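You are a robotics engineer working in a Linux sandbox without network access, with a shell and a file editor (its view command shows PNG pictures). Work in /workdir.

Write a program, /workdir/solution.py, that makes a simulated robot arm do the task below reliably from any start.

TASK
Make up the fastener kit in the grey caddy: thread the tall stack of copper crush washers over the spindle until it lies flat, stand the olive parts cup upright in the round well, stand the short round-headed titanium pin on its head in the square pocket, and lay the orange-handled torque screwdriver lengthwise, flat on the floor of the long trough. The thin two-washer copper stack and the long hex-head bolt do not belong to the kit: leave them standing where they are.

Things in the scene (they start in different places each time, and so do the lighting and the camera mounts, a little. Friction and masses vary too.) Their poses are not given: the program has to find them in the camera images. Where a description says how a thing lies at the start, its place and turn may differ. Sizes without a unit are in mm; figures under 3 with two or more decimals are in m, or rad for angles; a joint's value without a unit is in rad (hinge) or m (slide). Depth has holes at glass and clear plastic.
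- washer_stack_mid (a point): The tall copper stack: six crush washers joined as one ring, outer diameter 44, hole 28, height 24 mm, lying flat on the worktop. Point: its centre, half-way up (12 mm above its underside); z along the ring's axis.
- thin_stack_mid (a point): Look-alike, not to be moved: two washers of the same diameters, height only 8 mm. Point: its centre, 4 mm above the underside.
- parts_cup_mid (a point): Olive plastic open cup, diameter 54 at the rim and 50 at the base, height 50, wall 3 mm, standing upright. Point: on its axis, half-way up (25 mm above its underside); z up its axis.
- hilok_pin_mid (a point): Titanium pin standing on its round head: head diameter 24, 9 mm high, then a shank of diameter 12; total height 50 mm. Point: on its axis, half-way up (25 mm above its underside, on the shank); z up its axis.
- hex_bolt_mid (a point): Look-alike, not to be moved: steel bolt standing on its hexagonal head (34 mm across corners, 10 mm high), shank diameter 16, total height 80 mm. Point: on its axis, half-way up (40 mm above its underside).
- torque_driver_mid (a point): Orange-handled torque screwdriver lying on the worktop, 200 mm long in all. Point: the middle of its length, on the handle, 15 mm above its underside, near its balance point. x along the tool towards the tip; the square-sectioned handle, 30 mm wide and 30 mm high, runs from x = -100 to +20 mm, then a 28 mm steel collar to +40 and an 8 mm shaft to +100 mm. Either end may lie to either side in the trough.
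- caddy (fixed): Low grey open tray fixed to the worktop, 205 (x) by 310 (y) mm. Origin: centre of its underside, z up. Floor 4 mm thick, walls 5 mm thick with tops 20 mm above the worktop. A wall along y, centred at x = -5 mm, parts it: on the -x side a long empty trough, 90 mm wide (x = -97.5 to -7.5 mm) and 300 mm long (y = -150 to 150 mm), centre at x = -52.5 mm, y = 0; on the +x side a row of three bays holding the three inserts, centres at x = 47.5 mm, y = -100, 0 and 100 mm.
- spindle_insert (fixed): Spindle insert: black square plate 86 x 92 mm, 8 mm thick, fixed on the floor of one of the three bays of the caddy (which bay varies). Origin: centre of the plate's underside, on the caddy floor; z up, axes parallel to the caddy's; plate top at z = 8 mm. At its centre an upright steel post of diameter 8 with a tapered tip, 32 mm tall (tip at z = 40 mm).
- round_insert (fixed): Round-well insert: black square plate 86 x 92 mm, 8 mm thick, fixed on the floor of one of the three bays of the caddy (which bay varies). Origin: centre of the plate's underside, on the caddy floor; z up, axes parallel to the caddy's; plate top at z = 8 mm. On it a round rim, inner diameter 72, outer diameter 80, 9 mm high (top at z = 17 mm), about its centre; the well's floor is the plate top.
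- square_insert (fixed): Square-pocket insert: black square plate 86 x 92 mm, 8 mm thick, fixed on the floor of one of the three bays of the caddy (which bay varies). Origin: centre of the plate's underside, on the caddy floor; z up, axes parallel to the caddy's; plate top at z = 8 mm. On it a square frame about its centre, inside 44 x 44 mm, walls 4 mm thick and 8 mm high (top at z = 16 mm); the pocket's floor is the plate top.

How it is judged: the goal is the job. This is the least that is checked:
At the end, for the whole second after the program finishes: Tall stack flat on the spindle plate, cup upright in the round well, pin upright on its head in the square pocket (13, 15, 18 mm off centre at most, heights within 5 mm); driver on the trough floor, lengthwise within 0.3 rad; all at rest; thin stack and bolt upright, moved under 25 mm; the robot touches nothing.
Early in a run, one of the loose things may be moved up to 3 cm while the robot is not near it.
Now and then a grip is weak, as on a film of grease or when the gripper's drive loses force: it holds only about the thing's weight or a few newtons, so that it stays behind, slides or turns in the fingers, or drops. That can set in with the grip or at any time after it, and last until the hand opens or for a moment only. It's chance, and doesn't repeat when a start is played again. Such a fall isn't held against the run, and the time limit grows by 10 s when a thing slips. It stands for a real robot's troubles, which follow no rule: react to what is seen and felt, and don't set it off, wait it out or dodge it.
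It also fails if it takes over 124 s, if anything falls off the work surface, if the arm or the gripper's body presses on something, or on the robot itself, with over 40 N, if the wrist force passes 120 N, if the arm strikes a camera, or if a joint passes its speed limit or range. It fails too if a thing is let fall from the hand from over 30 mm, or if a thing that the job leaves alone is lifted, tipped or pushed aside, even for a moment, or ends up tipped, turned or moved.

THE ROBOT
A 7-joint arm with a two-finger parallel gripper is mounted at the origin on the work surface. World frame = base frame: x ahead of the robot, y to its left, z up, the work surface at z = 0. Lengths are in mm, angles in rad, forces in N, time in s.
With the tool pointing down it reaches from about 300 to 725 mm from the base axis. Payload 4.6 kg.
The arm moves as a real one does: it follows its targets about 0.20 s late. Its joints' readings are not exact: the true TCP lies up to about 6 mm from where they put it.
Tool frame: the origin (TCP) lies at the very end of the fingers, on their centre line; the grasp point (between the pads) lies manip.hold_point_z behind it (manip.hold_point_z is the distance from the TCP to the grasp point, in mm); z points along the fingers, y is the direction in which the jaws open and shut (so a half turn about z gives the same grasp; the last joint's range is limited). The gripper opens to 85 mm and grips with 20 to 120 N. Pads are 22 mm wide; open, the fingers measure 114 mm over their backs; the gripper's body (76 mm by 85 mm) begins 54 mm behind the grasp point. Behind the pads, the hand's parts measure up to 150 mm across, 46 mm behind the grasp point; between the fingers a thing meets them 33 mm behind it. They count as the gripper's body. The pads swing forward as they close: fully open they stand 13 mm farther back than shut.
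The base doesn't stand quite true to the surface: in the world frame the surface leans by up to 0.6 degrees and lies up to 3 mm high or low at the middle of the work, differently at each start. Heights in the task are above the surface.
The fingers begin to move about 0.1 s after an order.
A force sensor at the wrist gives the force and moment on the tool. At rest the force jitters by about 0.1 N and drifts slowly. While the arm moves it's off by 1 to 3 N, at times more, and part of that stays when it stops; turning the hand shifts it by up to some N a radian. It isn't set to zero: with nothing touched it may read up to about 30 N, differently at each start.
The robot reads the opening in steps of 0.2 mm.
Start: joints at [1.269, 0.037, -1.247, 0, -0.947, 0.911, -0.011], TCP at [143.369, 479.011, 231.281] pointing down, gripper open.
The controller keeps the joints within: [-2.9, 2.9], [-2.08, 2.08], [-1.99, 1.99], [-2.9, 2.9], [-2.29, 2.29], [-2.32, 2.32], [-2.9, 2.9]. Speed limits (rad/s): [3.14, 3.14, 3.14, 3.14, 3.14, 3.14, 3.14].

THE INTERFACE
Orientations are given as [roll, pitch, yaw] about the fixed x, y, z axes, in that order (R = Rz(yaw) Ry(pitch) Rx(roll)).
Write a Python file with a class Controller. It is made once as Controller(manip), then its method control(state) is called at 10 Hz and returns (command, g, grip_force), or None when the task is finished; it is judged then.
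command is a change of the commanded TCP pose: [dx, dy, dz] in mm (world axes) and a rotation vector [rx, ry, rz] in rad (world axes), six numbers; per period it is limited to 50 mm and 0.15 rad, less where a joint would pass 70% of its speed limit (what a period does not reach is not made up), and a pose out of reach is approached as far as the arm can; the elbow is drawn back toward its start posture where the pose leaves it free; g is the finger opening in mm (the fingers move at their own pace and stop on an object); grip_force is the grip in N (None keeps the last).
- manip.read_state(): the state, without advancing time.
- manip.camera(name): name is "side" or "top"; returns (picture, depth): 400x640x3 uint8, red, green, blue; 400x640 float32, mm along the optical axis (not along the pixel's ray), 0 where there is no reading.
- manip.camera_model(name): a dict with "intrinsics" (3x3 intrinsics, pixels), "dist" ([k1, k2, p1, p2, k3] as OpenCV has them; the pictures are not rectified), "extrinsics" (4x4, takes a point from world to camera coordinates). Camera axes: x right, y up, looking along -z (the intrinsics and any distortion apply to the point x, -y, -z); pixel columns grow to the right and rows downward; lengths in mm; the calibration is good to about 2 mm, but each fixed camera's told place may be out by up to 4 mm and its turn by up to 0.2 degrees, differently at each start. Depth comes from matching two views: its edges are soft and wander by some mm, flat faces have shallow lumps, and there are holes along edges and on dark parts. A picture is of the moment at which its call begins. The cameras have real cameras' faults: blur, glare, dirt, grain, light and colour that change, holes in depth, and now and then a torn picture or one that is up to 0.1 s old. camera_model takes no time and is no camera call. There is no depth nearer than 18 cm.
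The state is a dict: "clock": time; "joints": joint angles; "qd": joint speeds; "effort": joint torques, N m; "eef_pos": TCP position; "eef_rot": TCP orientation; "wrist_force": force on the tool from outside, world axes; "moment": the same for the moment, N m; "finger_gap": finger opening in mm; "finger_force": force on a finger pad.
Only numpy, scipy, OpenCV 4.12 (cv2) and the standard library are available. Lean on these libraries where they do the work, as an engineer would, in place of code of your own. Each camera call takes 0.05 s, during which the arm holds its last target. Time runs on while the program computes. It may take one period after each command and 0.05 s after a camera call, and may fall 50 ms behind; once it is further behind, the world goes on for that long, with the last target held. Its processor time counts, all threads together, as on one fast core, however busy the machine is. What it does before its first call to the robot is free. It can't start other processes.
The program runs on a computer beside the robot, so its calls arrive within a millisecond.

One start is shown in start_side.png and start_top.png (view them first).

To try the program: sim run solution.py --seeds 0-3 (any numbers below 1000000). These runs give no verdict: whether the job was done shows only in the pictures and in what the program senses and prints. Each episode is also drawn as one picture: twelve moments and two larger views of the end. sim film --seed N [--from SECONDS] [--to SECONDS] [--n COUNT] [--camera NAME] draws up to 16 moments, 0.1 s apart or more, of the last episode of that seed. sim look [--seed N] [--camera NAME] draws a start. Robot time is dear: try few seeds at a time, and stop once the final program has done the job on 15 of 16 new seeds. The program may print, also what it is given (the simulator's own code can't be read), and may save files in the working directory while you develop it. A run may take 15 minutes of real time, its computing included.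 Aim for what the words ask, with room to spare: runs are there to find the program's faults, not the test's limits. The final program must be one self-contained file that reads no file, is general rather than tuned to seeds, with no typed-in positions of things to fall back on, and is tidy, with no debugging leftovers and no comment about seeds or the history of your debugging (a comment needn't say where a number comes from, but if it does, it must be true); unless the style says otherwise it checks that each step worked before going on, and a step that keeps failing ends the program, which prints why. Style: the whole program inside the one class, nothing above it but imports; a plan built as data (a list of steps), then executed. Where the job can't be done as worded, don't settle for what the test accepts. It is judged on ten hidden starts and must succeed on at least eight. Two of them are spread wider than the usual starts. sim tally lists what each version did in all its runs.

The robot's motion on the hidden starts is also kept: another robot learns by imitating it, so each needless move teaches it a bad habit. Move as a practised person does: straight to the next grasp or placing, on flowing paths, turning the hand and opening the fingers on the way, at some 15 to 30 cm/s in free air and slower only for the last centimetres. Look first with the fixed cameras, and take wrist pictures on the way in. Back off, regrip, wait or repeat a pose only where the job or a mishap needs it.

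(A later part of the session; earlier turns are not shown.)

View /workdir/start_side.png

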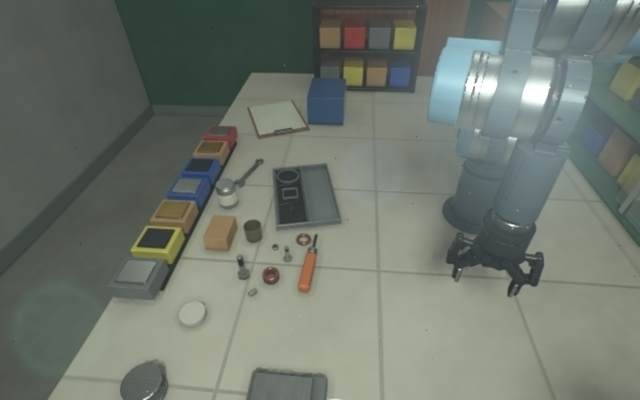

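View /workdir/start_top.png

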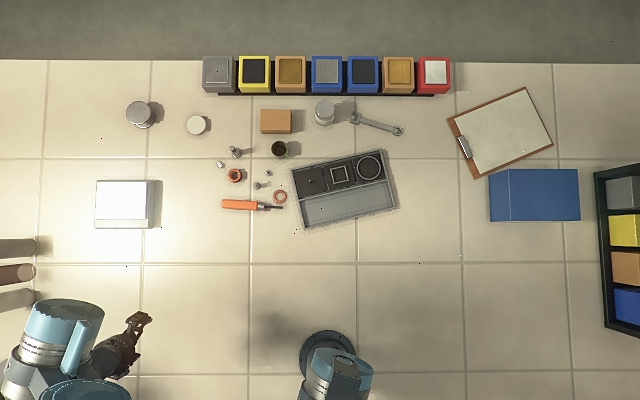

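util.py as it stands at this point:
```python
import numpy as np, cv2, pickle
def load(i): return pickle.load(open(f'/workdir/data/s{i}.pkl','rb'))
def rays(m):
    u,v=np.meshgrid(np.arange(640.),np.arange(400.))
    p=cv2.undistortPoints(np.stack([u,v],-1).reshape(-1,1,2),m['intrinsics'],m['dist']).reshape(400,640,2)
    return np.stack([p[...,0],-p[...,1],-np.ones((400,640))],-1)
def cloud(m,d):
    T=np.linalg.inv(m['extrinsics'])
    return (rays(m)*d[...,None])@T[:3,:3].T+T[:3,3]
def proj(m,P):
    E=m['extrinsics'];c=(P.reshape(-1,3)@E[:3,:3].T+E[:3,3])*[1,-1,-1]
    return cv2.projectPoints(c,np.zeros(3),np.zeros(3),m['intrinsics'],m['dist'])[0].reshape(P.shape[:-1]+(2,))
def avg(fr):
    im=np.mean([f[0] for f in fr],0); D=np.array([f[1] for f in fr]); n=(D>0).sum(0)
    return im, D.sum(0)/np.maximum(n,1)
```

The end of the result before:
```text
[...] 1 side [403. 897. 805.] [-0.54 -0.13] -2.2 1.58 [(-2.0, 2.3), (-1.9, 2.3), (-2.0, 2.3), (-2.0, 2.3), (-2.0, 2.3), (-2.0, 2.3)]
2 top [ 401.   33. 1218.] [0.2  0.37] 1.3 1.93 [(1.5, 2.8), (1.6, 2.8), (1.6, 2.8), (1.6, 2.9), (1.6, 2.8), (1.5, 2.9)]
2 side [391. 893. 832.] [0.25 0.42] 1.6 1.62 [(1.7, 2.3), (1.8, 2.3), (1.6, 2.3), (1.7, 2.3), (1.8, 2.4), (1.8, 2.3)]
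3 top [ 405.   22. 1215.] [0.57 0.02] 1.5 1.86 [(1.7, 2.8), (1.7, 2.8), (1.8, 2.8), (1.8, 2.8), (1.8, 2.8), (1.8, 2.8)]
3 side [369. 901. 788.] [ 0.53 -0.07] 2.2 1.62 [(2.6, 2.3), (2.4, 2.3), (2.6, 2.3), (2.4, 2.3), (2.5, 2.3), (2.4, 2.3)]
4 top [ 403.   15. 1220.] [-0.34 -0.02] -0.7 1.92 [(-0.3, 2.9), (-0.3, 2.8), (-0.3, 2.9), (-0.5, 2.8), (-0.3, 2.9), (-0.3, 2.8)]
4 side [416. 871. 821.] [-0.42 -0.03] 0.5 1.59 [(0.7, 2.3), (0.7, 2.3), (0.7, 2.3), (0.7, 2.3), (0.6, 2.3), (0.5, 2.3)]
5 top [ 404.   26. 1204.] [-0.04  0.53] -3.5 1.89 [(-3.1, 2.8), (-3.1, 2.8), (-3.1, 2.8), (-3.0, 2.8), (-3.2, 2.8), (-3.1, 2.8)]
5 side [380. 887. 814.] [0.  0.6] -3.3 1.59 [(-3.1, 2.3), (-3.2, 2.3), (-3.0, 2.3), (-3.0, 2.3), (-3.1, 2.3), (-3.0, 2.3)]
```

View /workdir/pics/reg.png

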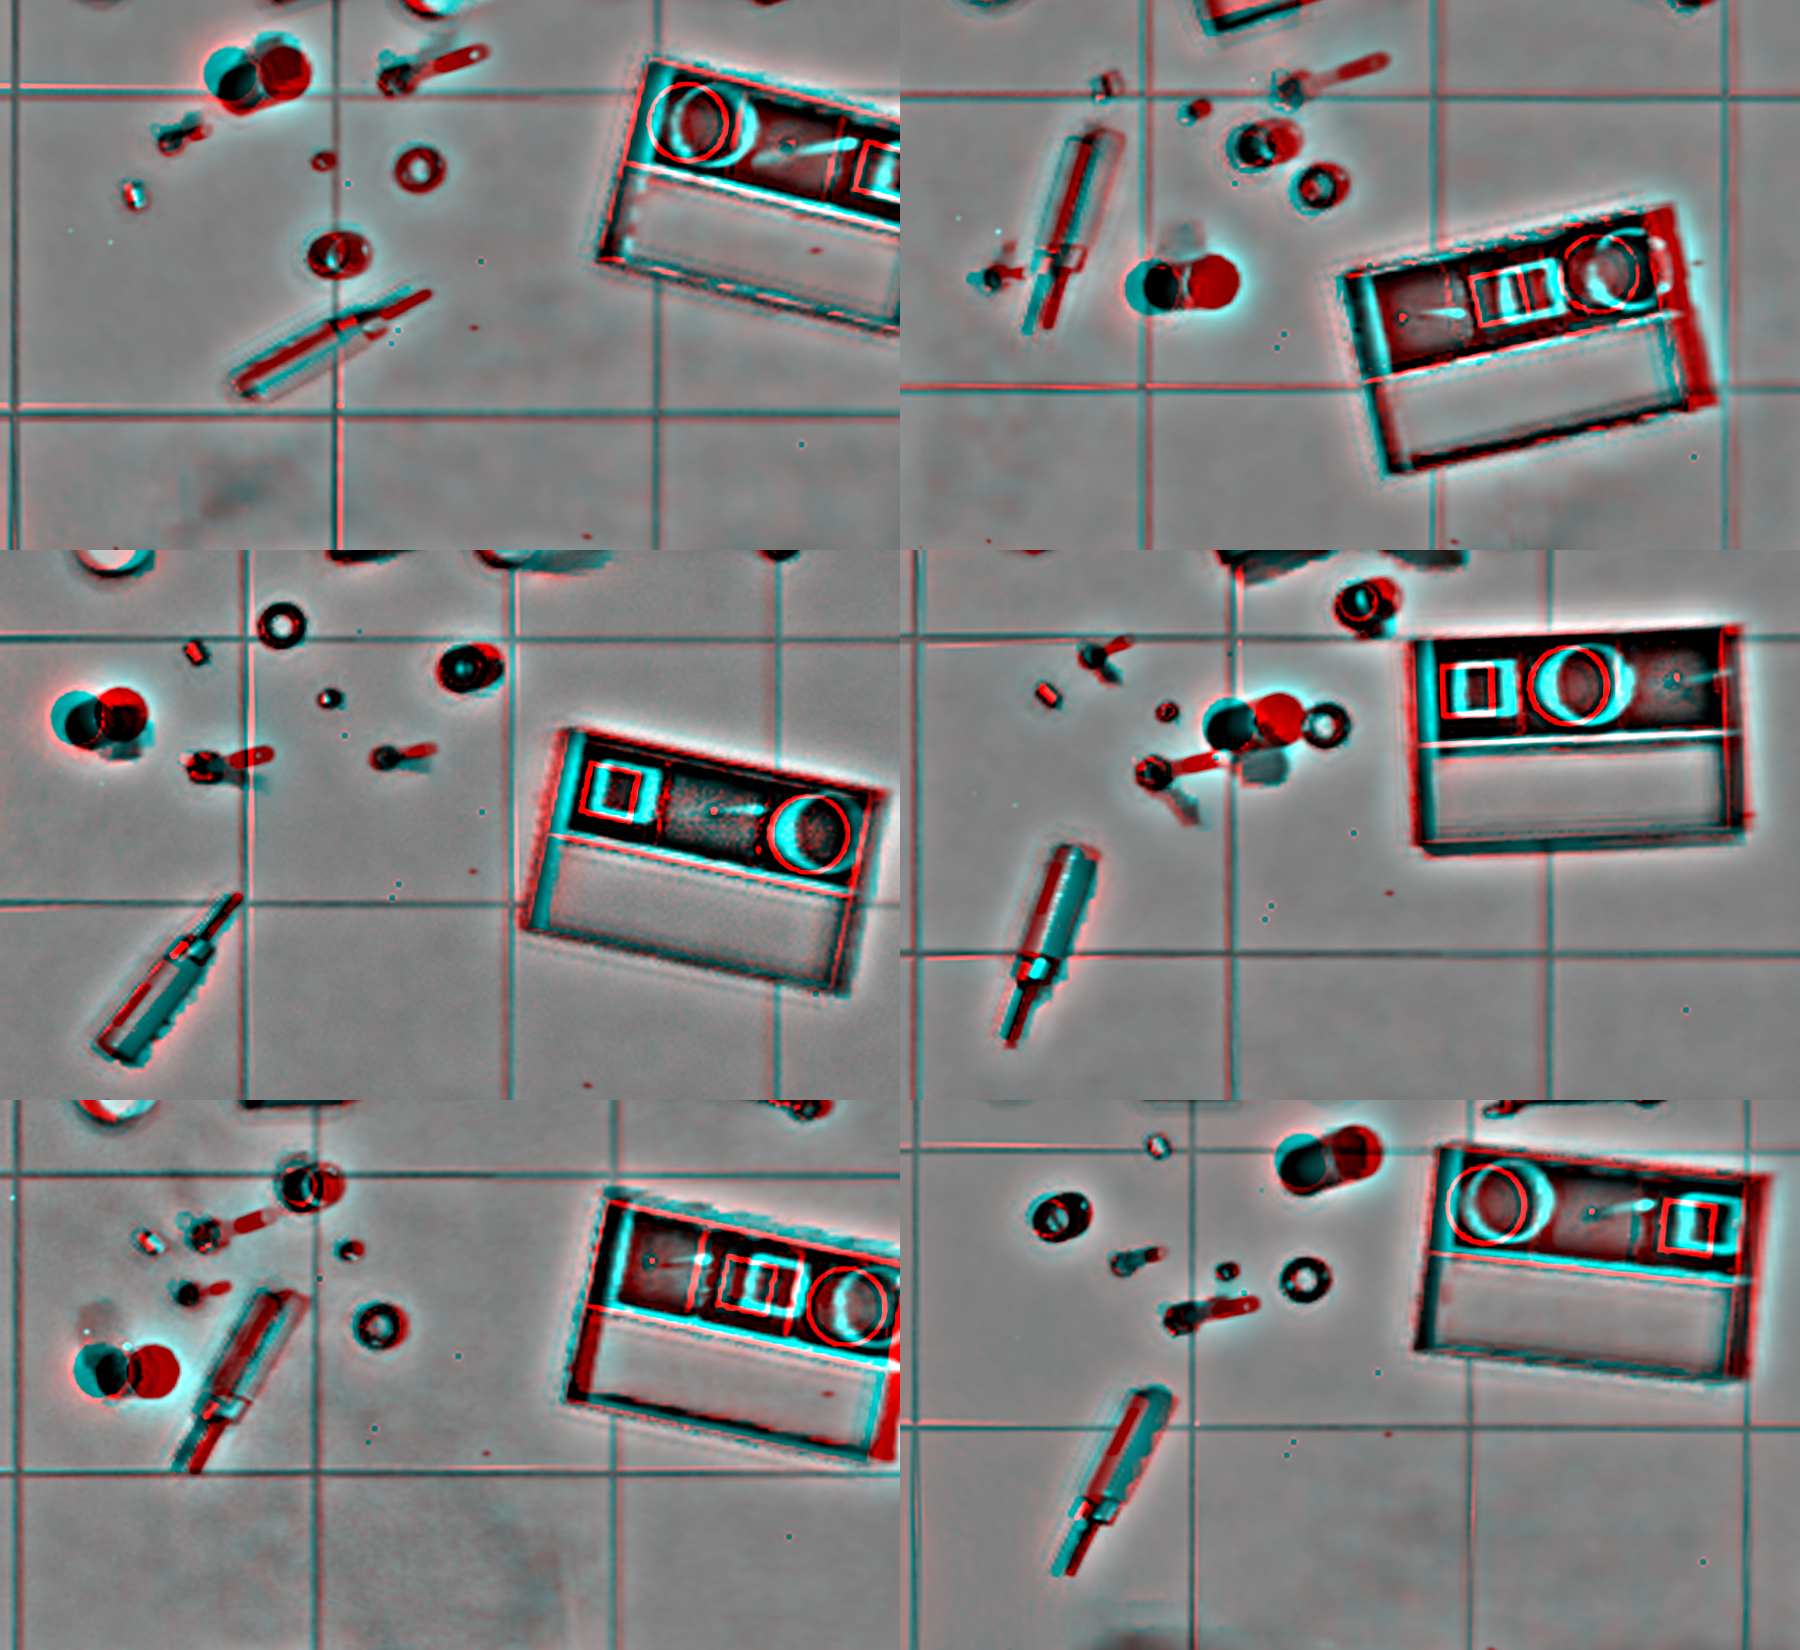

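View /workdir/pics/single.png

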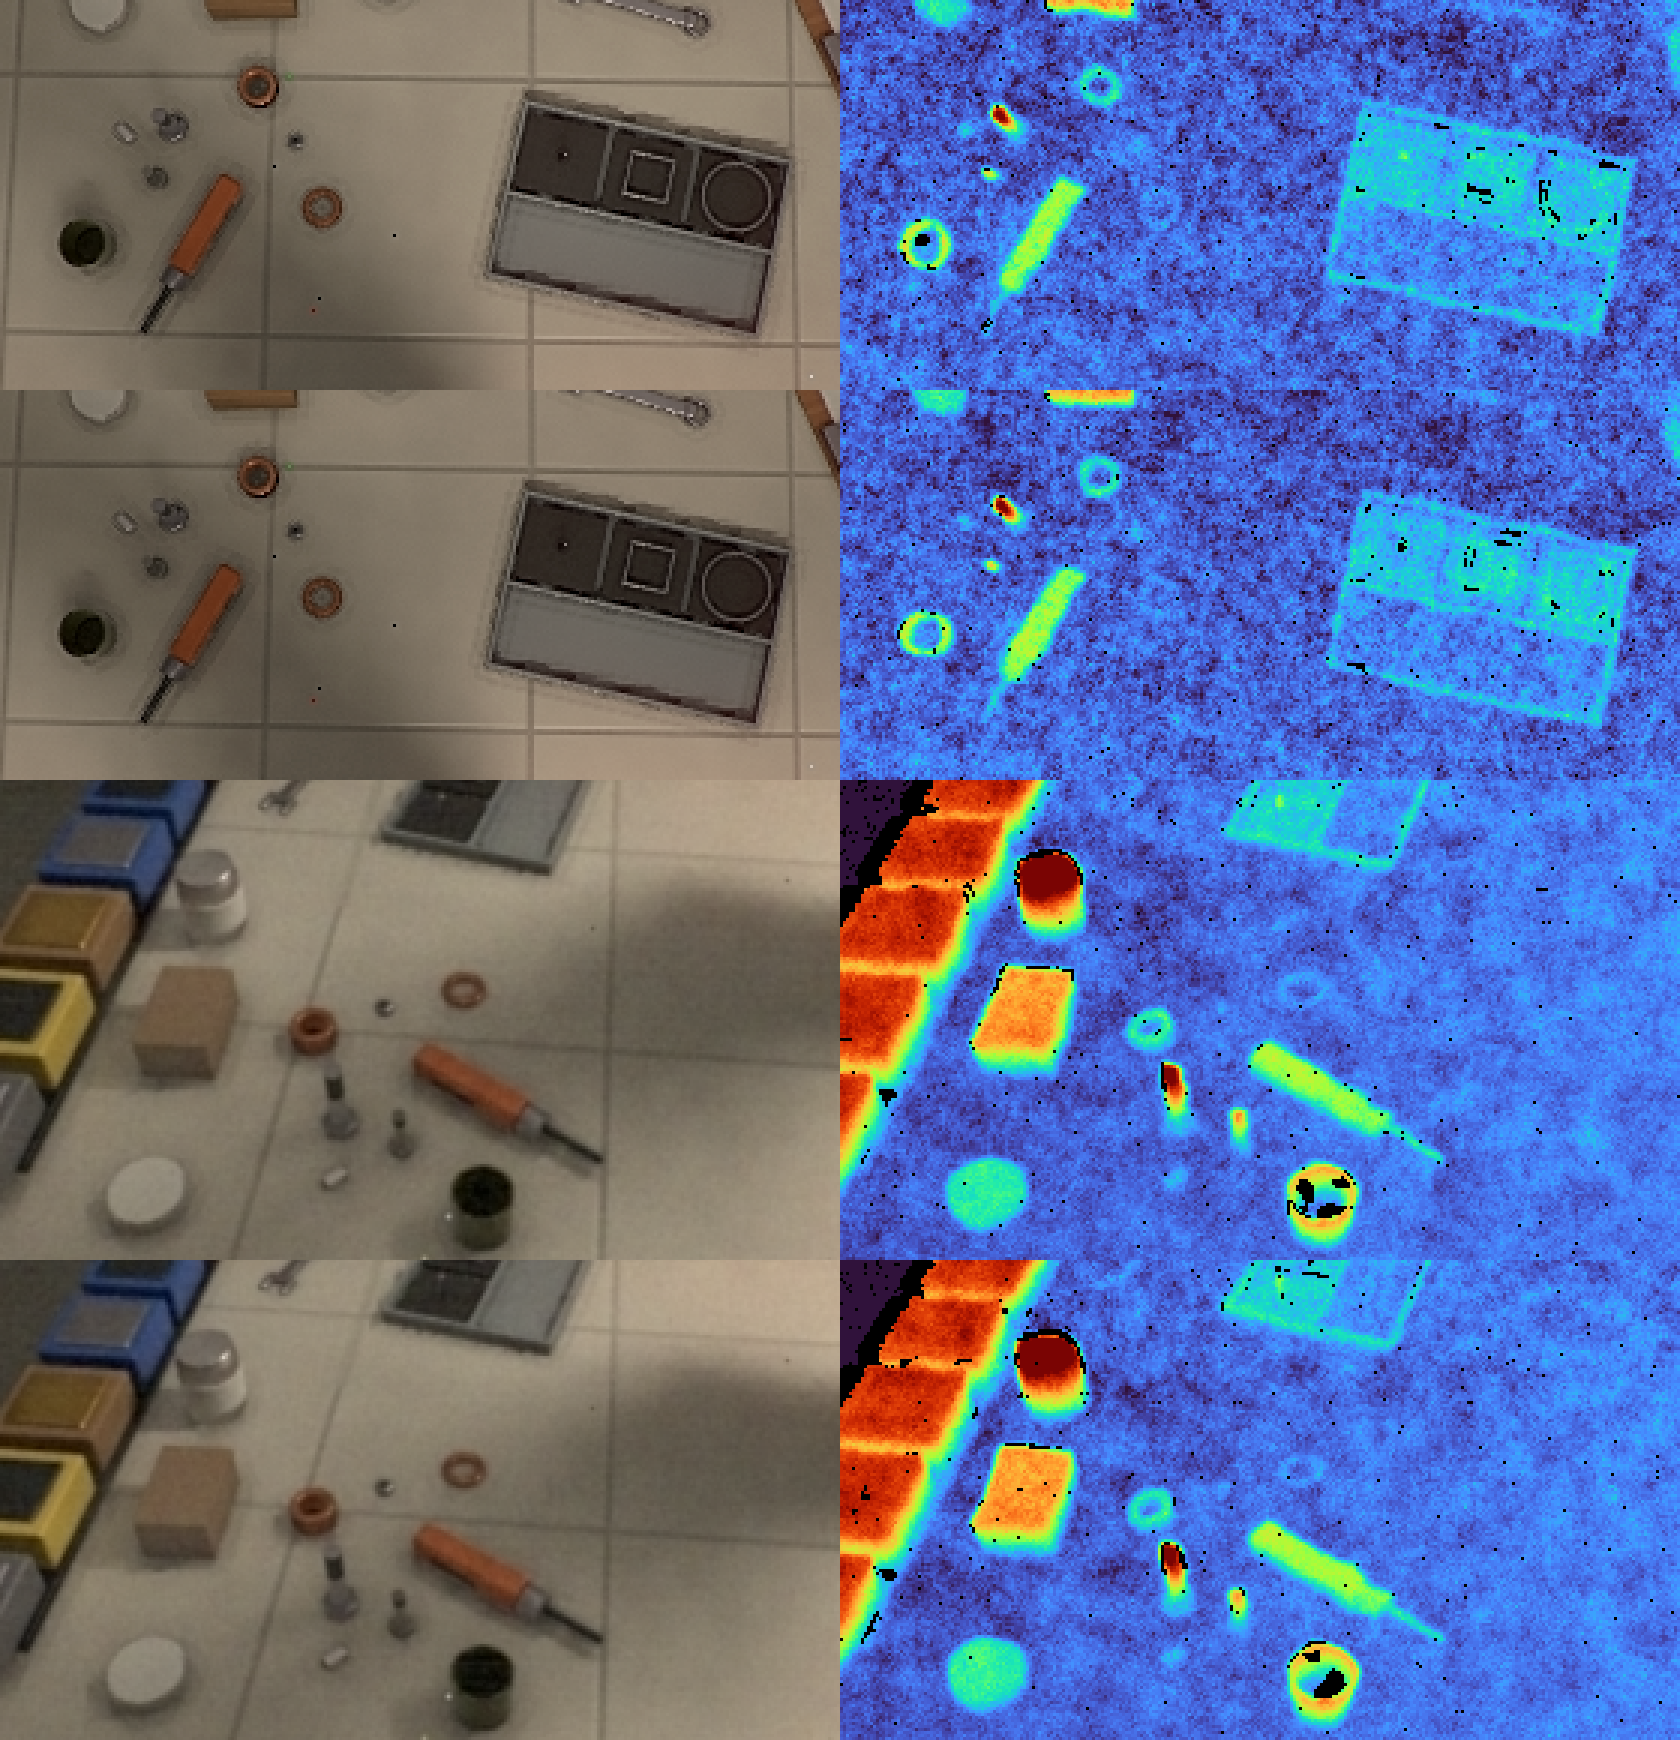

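```bash
cd /workdir; cat > proto.py <<'E'
from util import *
from scipy import ndimage, optimize
import time
CELL=2.;X0,Y0=120.,-560.;NX,NY=350,590
def lathe(prof,step=1.3):
    out=[]
    for a,b in zip(prof[:-1],prof[1:]):
        for r,z in np.linspace(a,b,int(np.hypot(*np.subtract(a,b))/step)+2):
            t=np.linspace(0,2*np.pi,int(2*np.pi*r/step)+1,endpoint=False)
            out.append(np.c_[r*np.cos(t),r*np.sin(t),np.full(len(t),z)])
    return np.vstack(out)
def box(lo,hi,step=1.3):
    g=np.stack(np.meshgrid(*[np.linspace(a,b,int((b-a)/step)+2) for a,b in zip(lo,hi)]),-1).reshape(-1,3)
    return g[((g==lo)|(g==hi)).any(1)]
M=dict(stack=lathe([(14,-12),(22,-12),(22,12),(14,12),(14,-12)]),cup=lathe([(0,-25),(25,-25),(27,25),(24,25),(22,-22),(0,-22)]),
 pin=lathe([(0,-25),(12,-25),(12,-16),(6,-16),(6,25),(0,25)]),
 driver=np.vstack([box((-100,-15,-15),(20,15,15)),lathe([(14,20),(14,40),(4,40),(4,100),(0,100)])[:,[2,0,1]]]))
HALF=dict(stack=12,cup=25,pin=25,driver=15)
class Cam:
    def __init__(s,m,fr):
        im,D=avg(fr);P=cloud(m,D)
        k=(D>0)&(P[...,0]>200)&(P[...,0]<750)&(abs(P[...,1]-50)<450)&(abs(P[...,2])<20)
        p=P[k];A=np.c_[p[:,:2],np.ones(len(p))];w=np.ones(len(p),bool)
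        for t in(8,5,4,4,4):
            c=np.linalg.lstsq(A[w],p[w,2],rcond=None)[0];r=p[:,2]-A@c;w=abs(r)<t
        L=np.eye(4);L[2,:2]=c[:2];L[:2,2]=-c[:2];L[2,3]=c[2]
        E=m['extrinsics']@L; s.C=np.linalg.inv(E)[:3,3];s.plane=c
        X,Y=np.meshgrid(X0+CELL*np.arange(NX),Y0+CELL*np.arange(NY),indexing='ij')
        G=np.stack([X,Y,0*X],-1);s.uv=proj(dict(m,extrinsics=E),G).astype(np.float32)
        s.up=(-(rays(m)@E[:3,:3])[...,2]).astype(np.float32)
    def view(s,fr):
        im,D=avg(fr);ok=(D>0).astype(np.float32);h=((s.C[2]-D*s.up)*ok).astype(np.float32)
        f=cv2.GaussianBlur(h,(0,0),1.2)/np.maximum(cv2.GaussianBlur(ok,(0,0),1.2),1e-4)
        h=np.where(ok>0,h,f)
        return cv2.remap(h,s.uv,None,cv2.INTER_LINEAR),cv2.remap(im.astype(np.float32),s.uv,None,cv2.INTER_CUBIC)
def render(C,P,pad=5,sig=1.4):
    q=C[:2]+(P[:,:2]-C[:2])*(C[2]/(C[2]-P[:,2]))[:,None]
    ij=np.rint((q-[X0,Y0])/CELL).astype(int);lo=ij.min(0)-pad;sz=ij.max(0)+pad+1-lo
    T=np.zeros(sz,np.float32);np.maximum.at(T,tuple((ij-lo).T),P[:,2].astype(np.float32)+1e-3)
    S=(T>0).astype(np.float32)
    T=(T+cv2.erode(T,cv2.getStructuringElement(cv2.MORPH_CROSS,(3,3))))/2
    return lo,cv2.GaussianBlur(T,(0,0),sig),cv2.GaussianBlur(S,(0,0),1)
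def peak(R):
    i,j=np.unravel_index(R[1:-1,1:-1].argmax(),(R.shape[0]-2,R.shape[1]-2));i+=1;j+=1
    f=lambda a,b,c:np.clip((a-c)/(2*(a-2*b+c)-1e-9),-1,1)
    return np.array([i+f(*R[i-1:i+2,j]),j+f(*R[i,j-1:j+2])]),R[i,j]
def match(H,lo,T,n,meth=None):
    W=H[lo[0]-n:lo[0]+T.shape[0]+n,lo[1]-n:lo[1]+T.shape[1]+n]
    if W.shape!=(T.shape[0]+2*n,T.shape[1]+2*n): return np.zeros(2),-9
    R=1-cv2.matchTemplate(W,T,cv2.TM_SQDIFF)/(T**2).sum() if meth is None else cv2.matchTemplate(W,T,meth)
    p,sc=peak(R);return (p-n)*CELL,sc
def Rz(a): return np.array([[np.cos(a),-np.sin(a),0],[np.sin(a),np.cos(a),0],[0,0,1]])
def find(k,cam,H):
    best=[]
    for a in (np.arange(0,6.28,.17) if k=='driver' else [0]):
        P=M[k]@Rz(a).T
        lo,T,_=render(cam.C,P+[*cam.C[:2],HALF[k]])
        R=1-cv2.matchTemplate(H[::2,::2].copy(),T[::2,::2].copy(),cv2.TM_SQDIFF)/(T[::2,::2]**2).sum()
        pk=np.argwhere((R==cv2.dilate(R,np.ones((9,9))))&(R>.2))
        for p in pk: best.append((R[tuple(p)],cam.C[:2]+(2*p-lo)*CELL,a))
    best.sort(key=lambda b:-b[0]);o=[]
    for s0,xy,a in best[:5]:
        for it in range(2):
            lo,T,_=render(cam.C,M[k]@Rz(a).T+[*xy,HALF[k]]);d,sc=match(H,lo,T,10);xy=xy+d*.97
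        o.append((sc,xy,a,s0))
    o.sort(key=lambda b:-b[0]);return o
if __name__=='__main__':
  np.set_printoptions(precision=1,suppress=True,linewidth=200)
  for i in range(6):
    d=load(i);cams={n:Cam(d[n+'_m'],d[n]) for n in('top','side')};V={n:cams[n].view(d[n]) for n in cams}
    for k in M:
        t=time.time();o=find(k,cams['top'],V['top'][0]);t=time.time()-t
        sc,xy,a,_=o[0];line=f'{i} {k:6s} {xy} {a:.2f} '+' '.join(f'{x[0]:.2f}' for x in o[:3])+f' t{t:.2f}'
        for n,c in cams.items():
            lo,T,S=render(c.C,M[k]@Rz(a).T+[*xy,HALF[k]]);dd,s2=match(V[n][0],lo,T,6)
            one=np.array([match(c.view([f])[0],lo,T,6)[0] for f in d[n]])
            L=np.log(np.maximum(V[n][1],0)+8)
            F={'cup':-L[...,2],'pin':-L[...,2],'stack':L[...,0]-L[...,2],'driver':L[...,0]-L[...,2]}[k]
            if k=='driver':
                P=M[k][M[k][:,0]<20.1];lo,T,S=render(c.C,P@Rz(a).T+[*xy,HALF[k]])
            dc,s3=match(F,lo,S,6,cv2.TM_CCOEFF_NORMED)
            line+=f' | {n} {dd} {s2:.2f} sd{one.std(0)} col{dc} {s3:.2f}'
        print(line)
E
python3 proto.py
```

```text
0 stack  [497.9 170.8] 0.00 0.93 0.51 0.50 t0.05 | top [-0.  0.] 0.93 sd[0.5 0.7] col[0.3 3.2] 0.89 | side [-6.7  2.2] 0.97 sd[0.9 0.6] col[-4.6 -1.1] 0.86
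0 cup    [665.5 259.5] 0.00 0.95 0.44 0.38 t0.02 | top [-0.   0.1] 0.95 sd[0.5 0.2] col[ 0.4 -2.9] 0.79 | side [-7.9 -0.5] 0.97 sd[0.4 0.4] col[-5.4  0.7] 0.91
0 pin    [611.1 330.1] 0.00 0.94 0.48 0.44 t0.01 | top [0.2 0. ] 0.95 sd[1.3 0.5] col[ 2.5 -2.7] 0.71 | side [-5.2  2.1] 0.97 sd[0.8 0.9] col[-4.4  1.4] 0.81
0 driver [385.6 228. ] 2.04 0.92 0.91 0.85 t0.16 | top [-0.3 -0.1] 0.92 sd[0.6 1.1] col[-6.4 12. ] 0.88 | side [-6.4  1.8] 0.88 sd[1.1 2. ] col[-12.   11.8] 0.86
1 stack  [599.4 148.6] 0.00 0.94 0.54 0.45 t0.01 | top [0.  0.1] 0.95 sd[0.8 0.5] col[0.8 1.1] 0.90 | side [ 4.3 -6.4] 0.92 sd[0.9 1.1] col[ 5.2 -6.9] 0.86
1 cup    [458.9 238. ] 0.00 0.91 0.41 0.38 t0.02 | top [-0.  0.] 0.91 sd[0.7 0.5] col[1.6 0.8] 0.85 | side [ 5.1 -5.5] 0.98 sd[0.4 0.6] col[ 6.7 -3.9] 0.83
1 pin    [468.  411.5] 0.00 0.97 0.47 0.47 t0.01 | top [-0.1 -0.1] 0.97 sd[0.7 0.7] col[ 0.7 -1.7] 0.84 | side [ 3.5 -8.7] 0.98 sd[0.3 0.6] col[ 5.9 -5.7] 0.80
1 driver [511.8 340. ] 2.89 0.94 0.93 0.85 t0.14 | top [0.2 0.2] 0.94 sd[1.1 0.5] col[0.4 0.5] 0.91 | side [ 3.9 -3.9] 0.94 sd[0.9 0.2] col[ 6.6 -9.8] 0.88
2 stack  [631.1  36.8] 0.00 0.93 0.50 0.47 t0.02 | top [-0. -0.] 0.94 sd[0.7 0.3] col[-0.2 -0.5] 0.82 | side [-2.8 12. ] 0.81 sd[0.6 0. ] col[-2.2  6.3] 0.85
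2 cup    [576.6 407.8] 0.00 0.92 0.40 0.38 t0.02 | top [0.  0.1] 0.92 sd[0.5 0.8] col[-2.  -3.3] 0.82 | side [-2.2  4.3] 0.96 sd[0.3 0.4] col[-4.8  3.3] 0.85
2 pin    [541.6 112.7] 0.00 0.96 0.44 0.43 t0.01 | top [0. 0.] 0.96 sd[0.7 1. ] col[-0.7 -2.1] 0.79 | side [-0.7  9.1] 0.94 sd[0.4 1. ] col[-0.4  7. ] 0.90
2 driver [326.9 331.1] 5.61 0.94 0.87 0.85 t0.15 | top [ 0.  -0.1] 0.94 sd[1.  1.3] col[-1.4  0.8] 0.90 | side [1.4 5.7] 0.95 sd[0.3 0.5] col[0.2 3.5] 0.90
3 stack  [692.8  40.5] 0.00 0.95 0.49 0.48 t0.02 | top [-0.  0.] 0.95 sd[0.8 0.4] col[ 0.6 -0.6] 0.80 | side [-1.9  6.8] 0.96 sd[0.3 0.6] col[-1.2  4.7] 0.83
3 cup    [567.9 164.4] 0.00 0.92 0.41 0.39 t0.02 | top [ 0.1 -0. ] 0.92 sd[0.1 0.4] col[-0.3 -0.7] 0.84 | side [2.  3.7] 0.49 sd[1.  1.2] col[-2.   2.6] 0.74
3 pin    [643.8 306.5] 0.00 0.98 0.50 0.48 t0.01 | top [0.  0.1] 0.98 sd[0.7 0.9] col[-5.1 -6.6] 0.76 | side [-1.9  5.1] 0.97 sd[0.8 0.8] col[-1.3  4.5] 0.77
3 driver [415.8 338.8] 5.95 0.92 0.90 0.87 t0.15 | top [0.3 0.1] 0.92 sd[0.9 0.3] col[12.  -5.5] 0.86 | side [0.2 8.5] 0.90 sd[0.5 0.4] col[12.   0.4] 0.83
4 stack  [660.6 198.1] 0.00 0.94 0.50 0.49 t0.02 | top [-0.  0.] 0.94 sd[0.8 0.7] col[0.9 2. ] 0.84 | side [-0.2 -6.4] 0.75 sd[0.5 0.7] col[-2.7  0.3] 0.81
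4 cup    [476.2 383. ] 0.00 0.88 0.42 0.39 t0.03 | top [ 0.  -0.1] 0.88 sd[0.6 0.5] col[1.8 0. ] 0.82 | side [-1.7 -3.2] 0.98 sd[0.5 0.6] col[-0.8 -2.2] 0.82
4 pin    [555.6 313.6] 0.00 0.87 0.45 0.43 t0.01 | top [ 0.2 -0.2] 0.86 sd[0.9 0.9] col[ 0.7 -0.5] 0.88 | side [-1.2 -2.6] 0.97 sd[0.8 0.6] col[-1.7 -1.3] 0.91
4 driver [466.  275.6] 2.55 0.88 0.84 0.82 t0.16 | top [ 0.2 -0.2] 0.89 sd[1.  0.5] col[4.  0.2] 0.91 | side [  7.3 -10.6] 0.65 sd[1.3 1.1] col[ 3.5 -8.1] 0.88
5 stack  [629.9 347.7] 0.00 0.96 0.54 0.47 t0.01 | top [ 0.1 -0. ] 0.96 sd[0.5 0.7] col[ 0.4 -1.5] 0.93 | side [-1.6 -1.2] 0.96 sd[0.4 1. ] col[-0.5 -3.1] 0.89
5 cup    [677.4  96.8] 0.00 0.94 0.43 0.38 t0.03 | top [0. 0.] 0.94 sd[0.5 0.6] col[ 0.6 -2.9] 0.85 | side [1.5 0.2] 0.97 sd[0.6 0.9] col[0.8 1.5] 0.92
5 pin    [586.4 277.8] 0.00 0.95 0.49 0.46 t0.01 | top [ 0.1 -0. ] 0.96 sd[0.5 0.7] col[ 0.3 -6.5] 0.75 | side [-1.7  1.3] 0.97 sd[0.8 0.9] col[-1.7  2.2] 0.79
5 driver [418.3 270.7] 5.78 0.92 0.92 0.87 t0.16 | top [ 0.3 -0. ] 0.92 sd[0.5 0.4] col[12.  -5.4] 0.85 | side [2.2 1.6] 0.91 sd[0.8 0.7] col[12.  -7.6] 0.83
```

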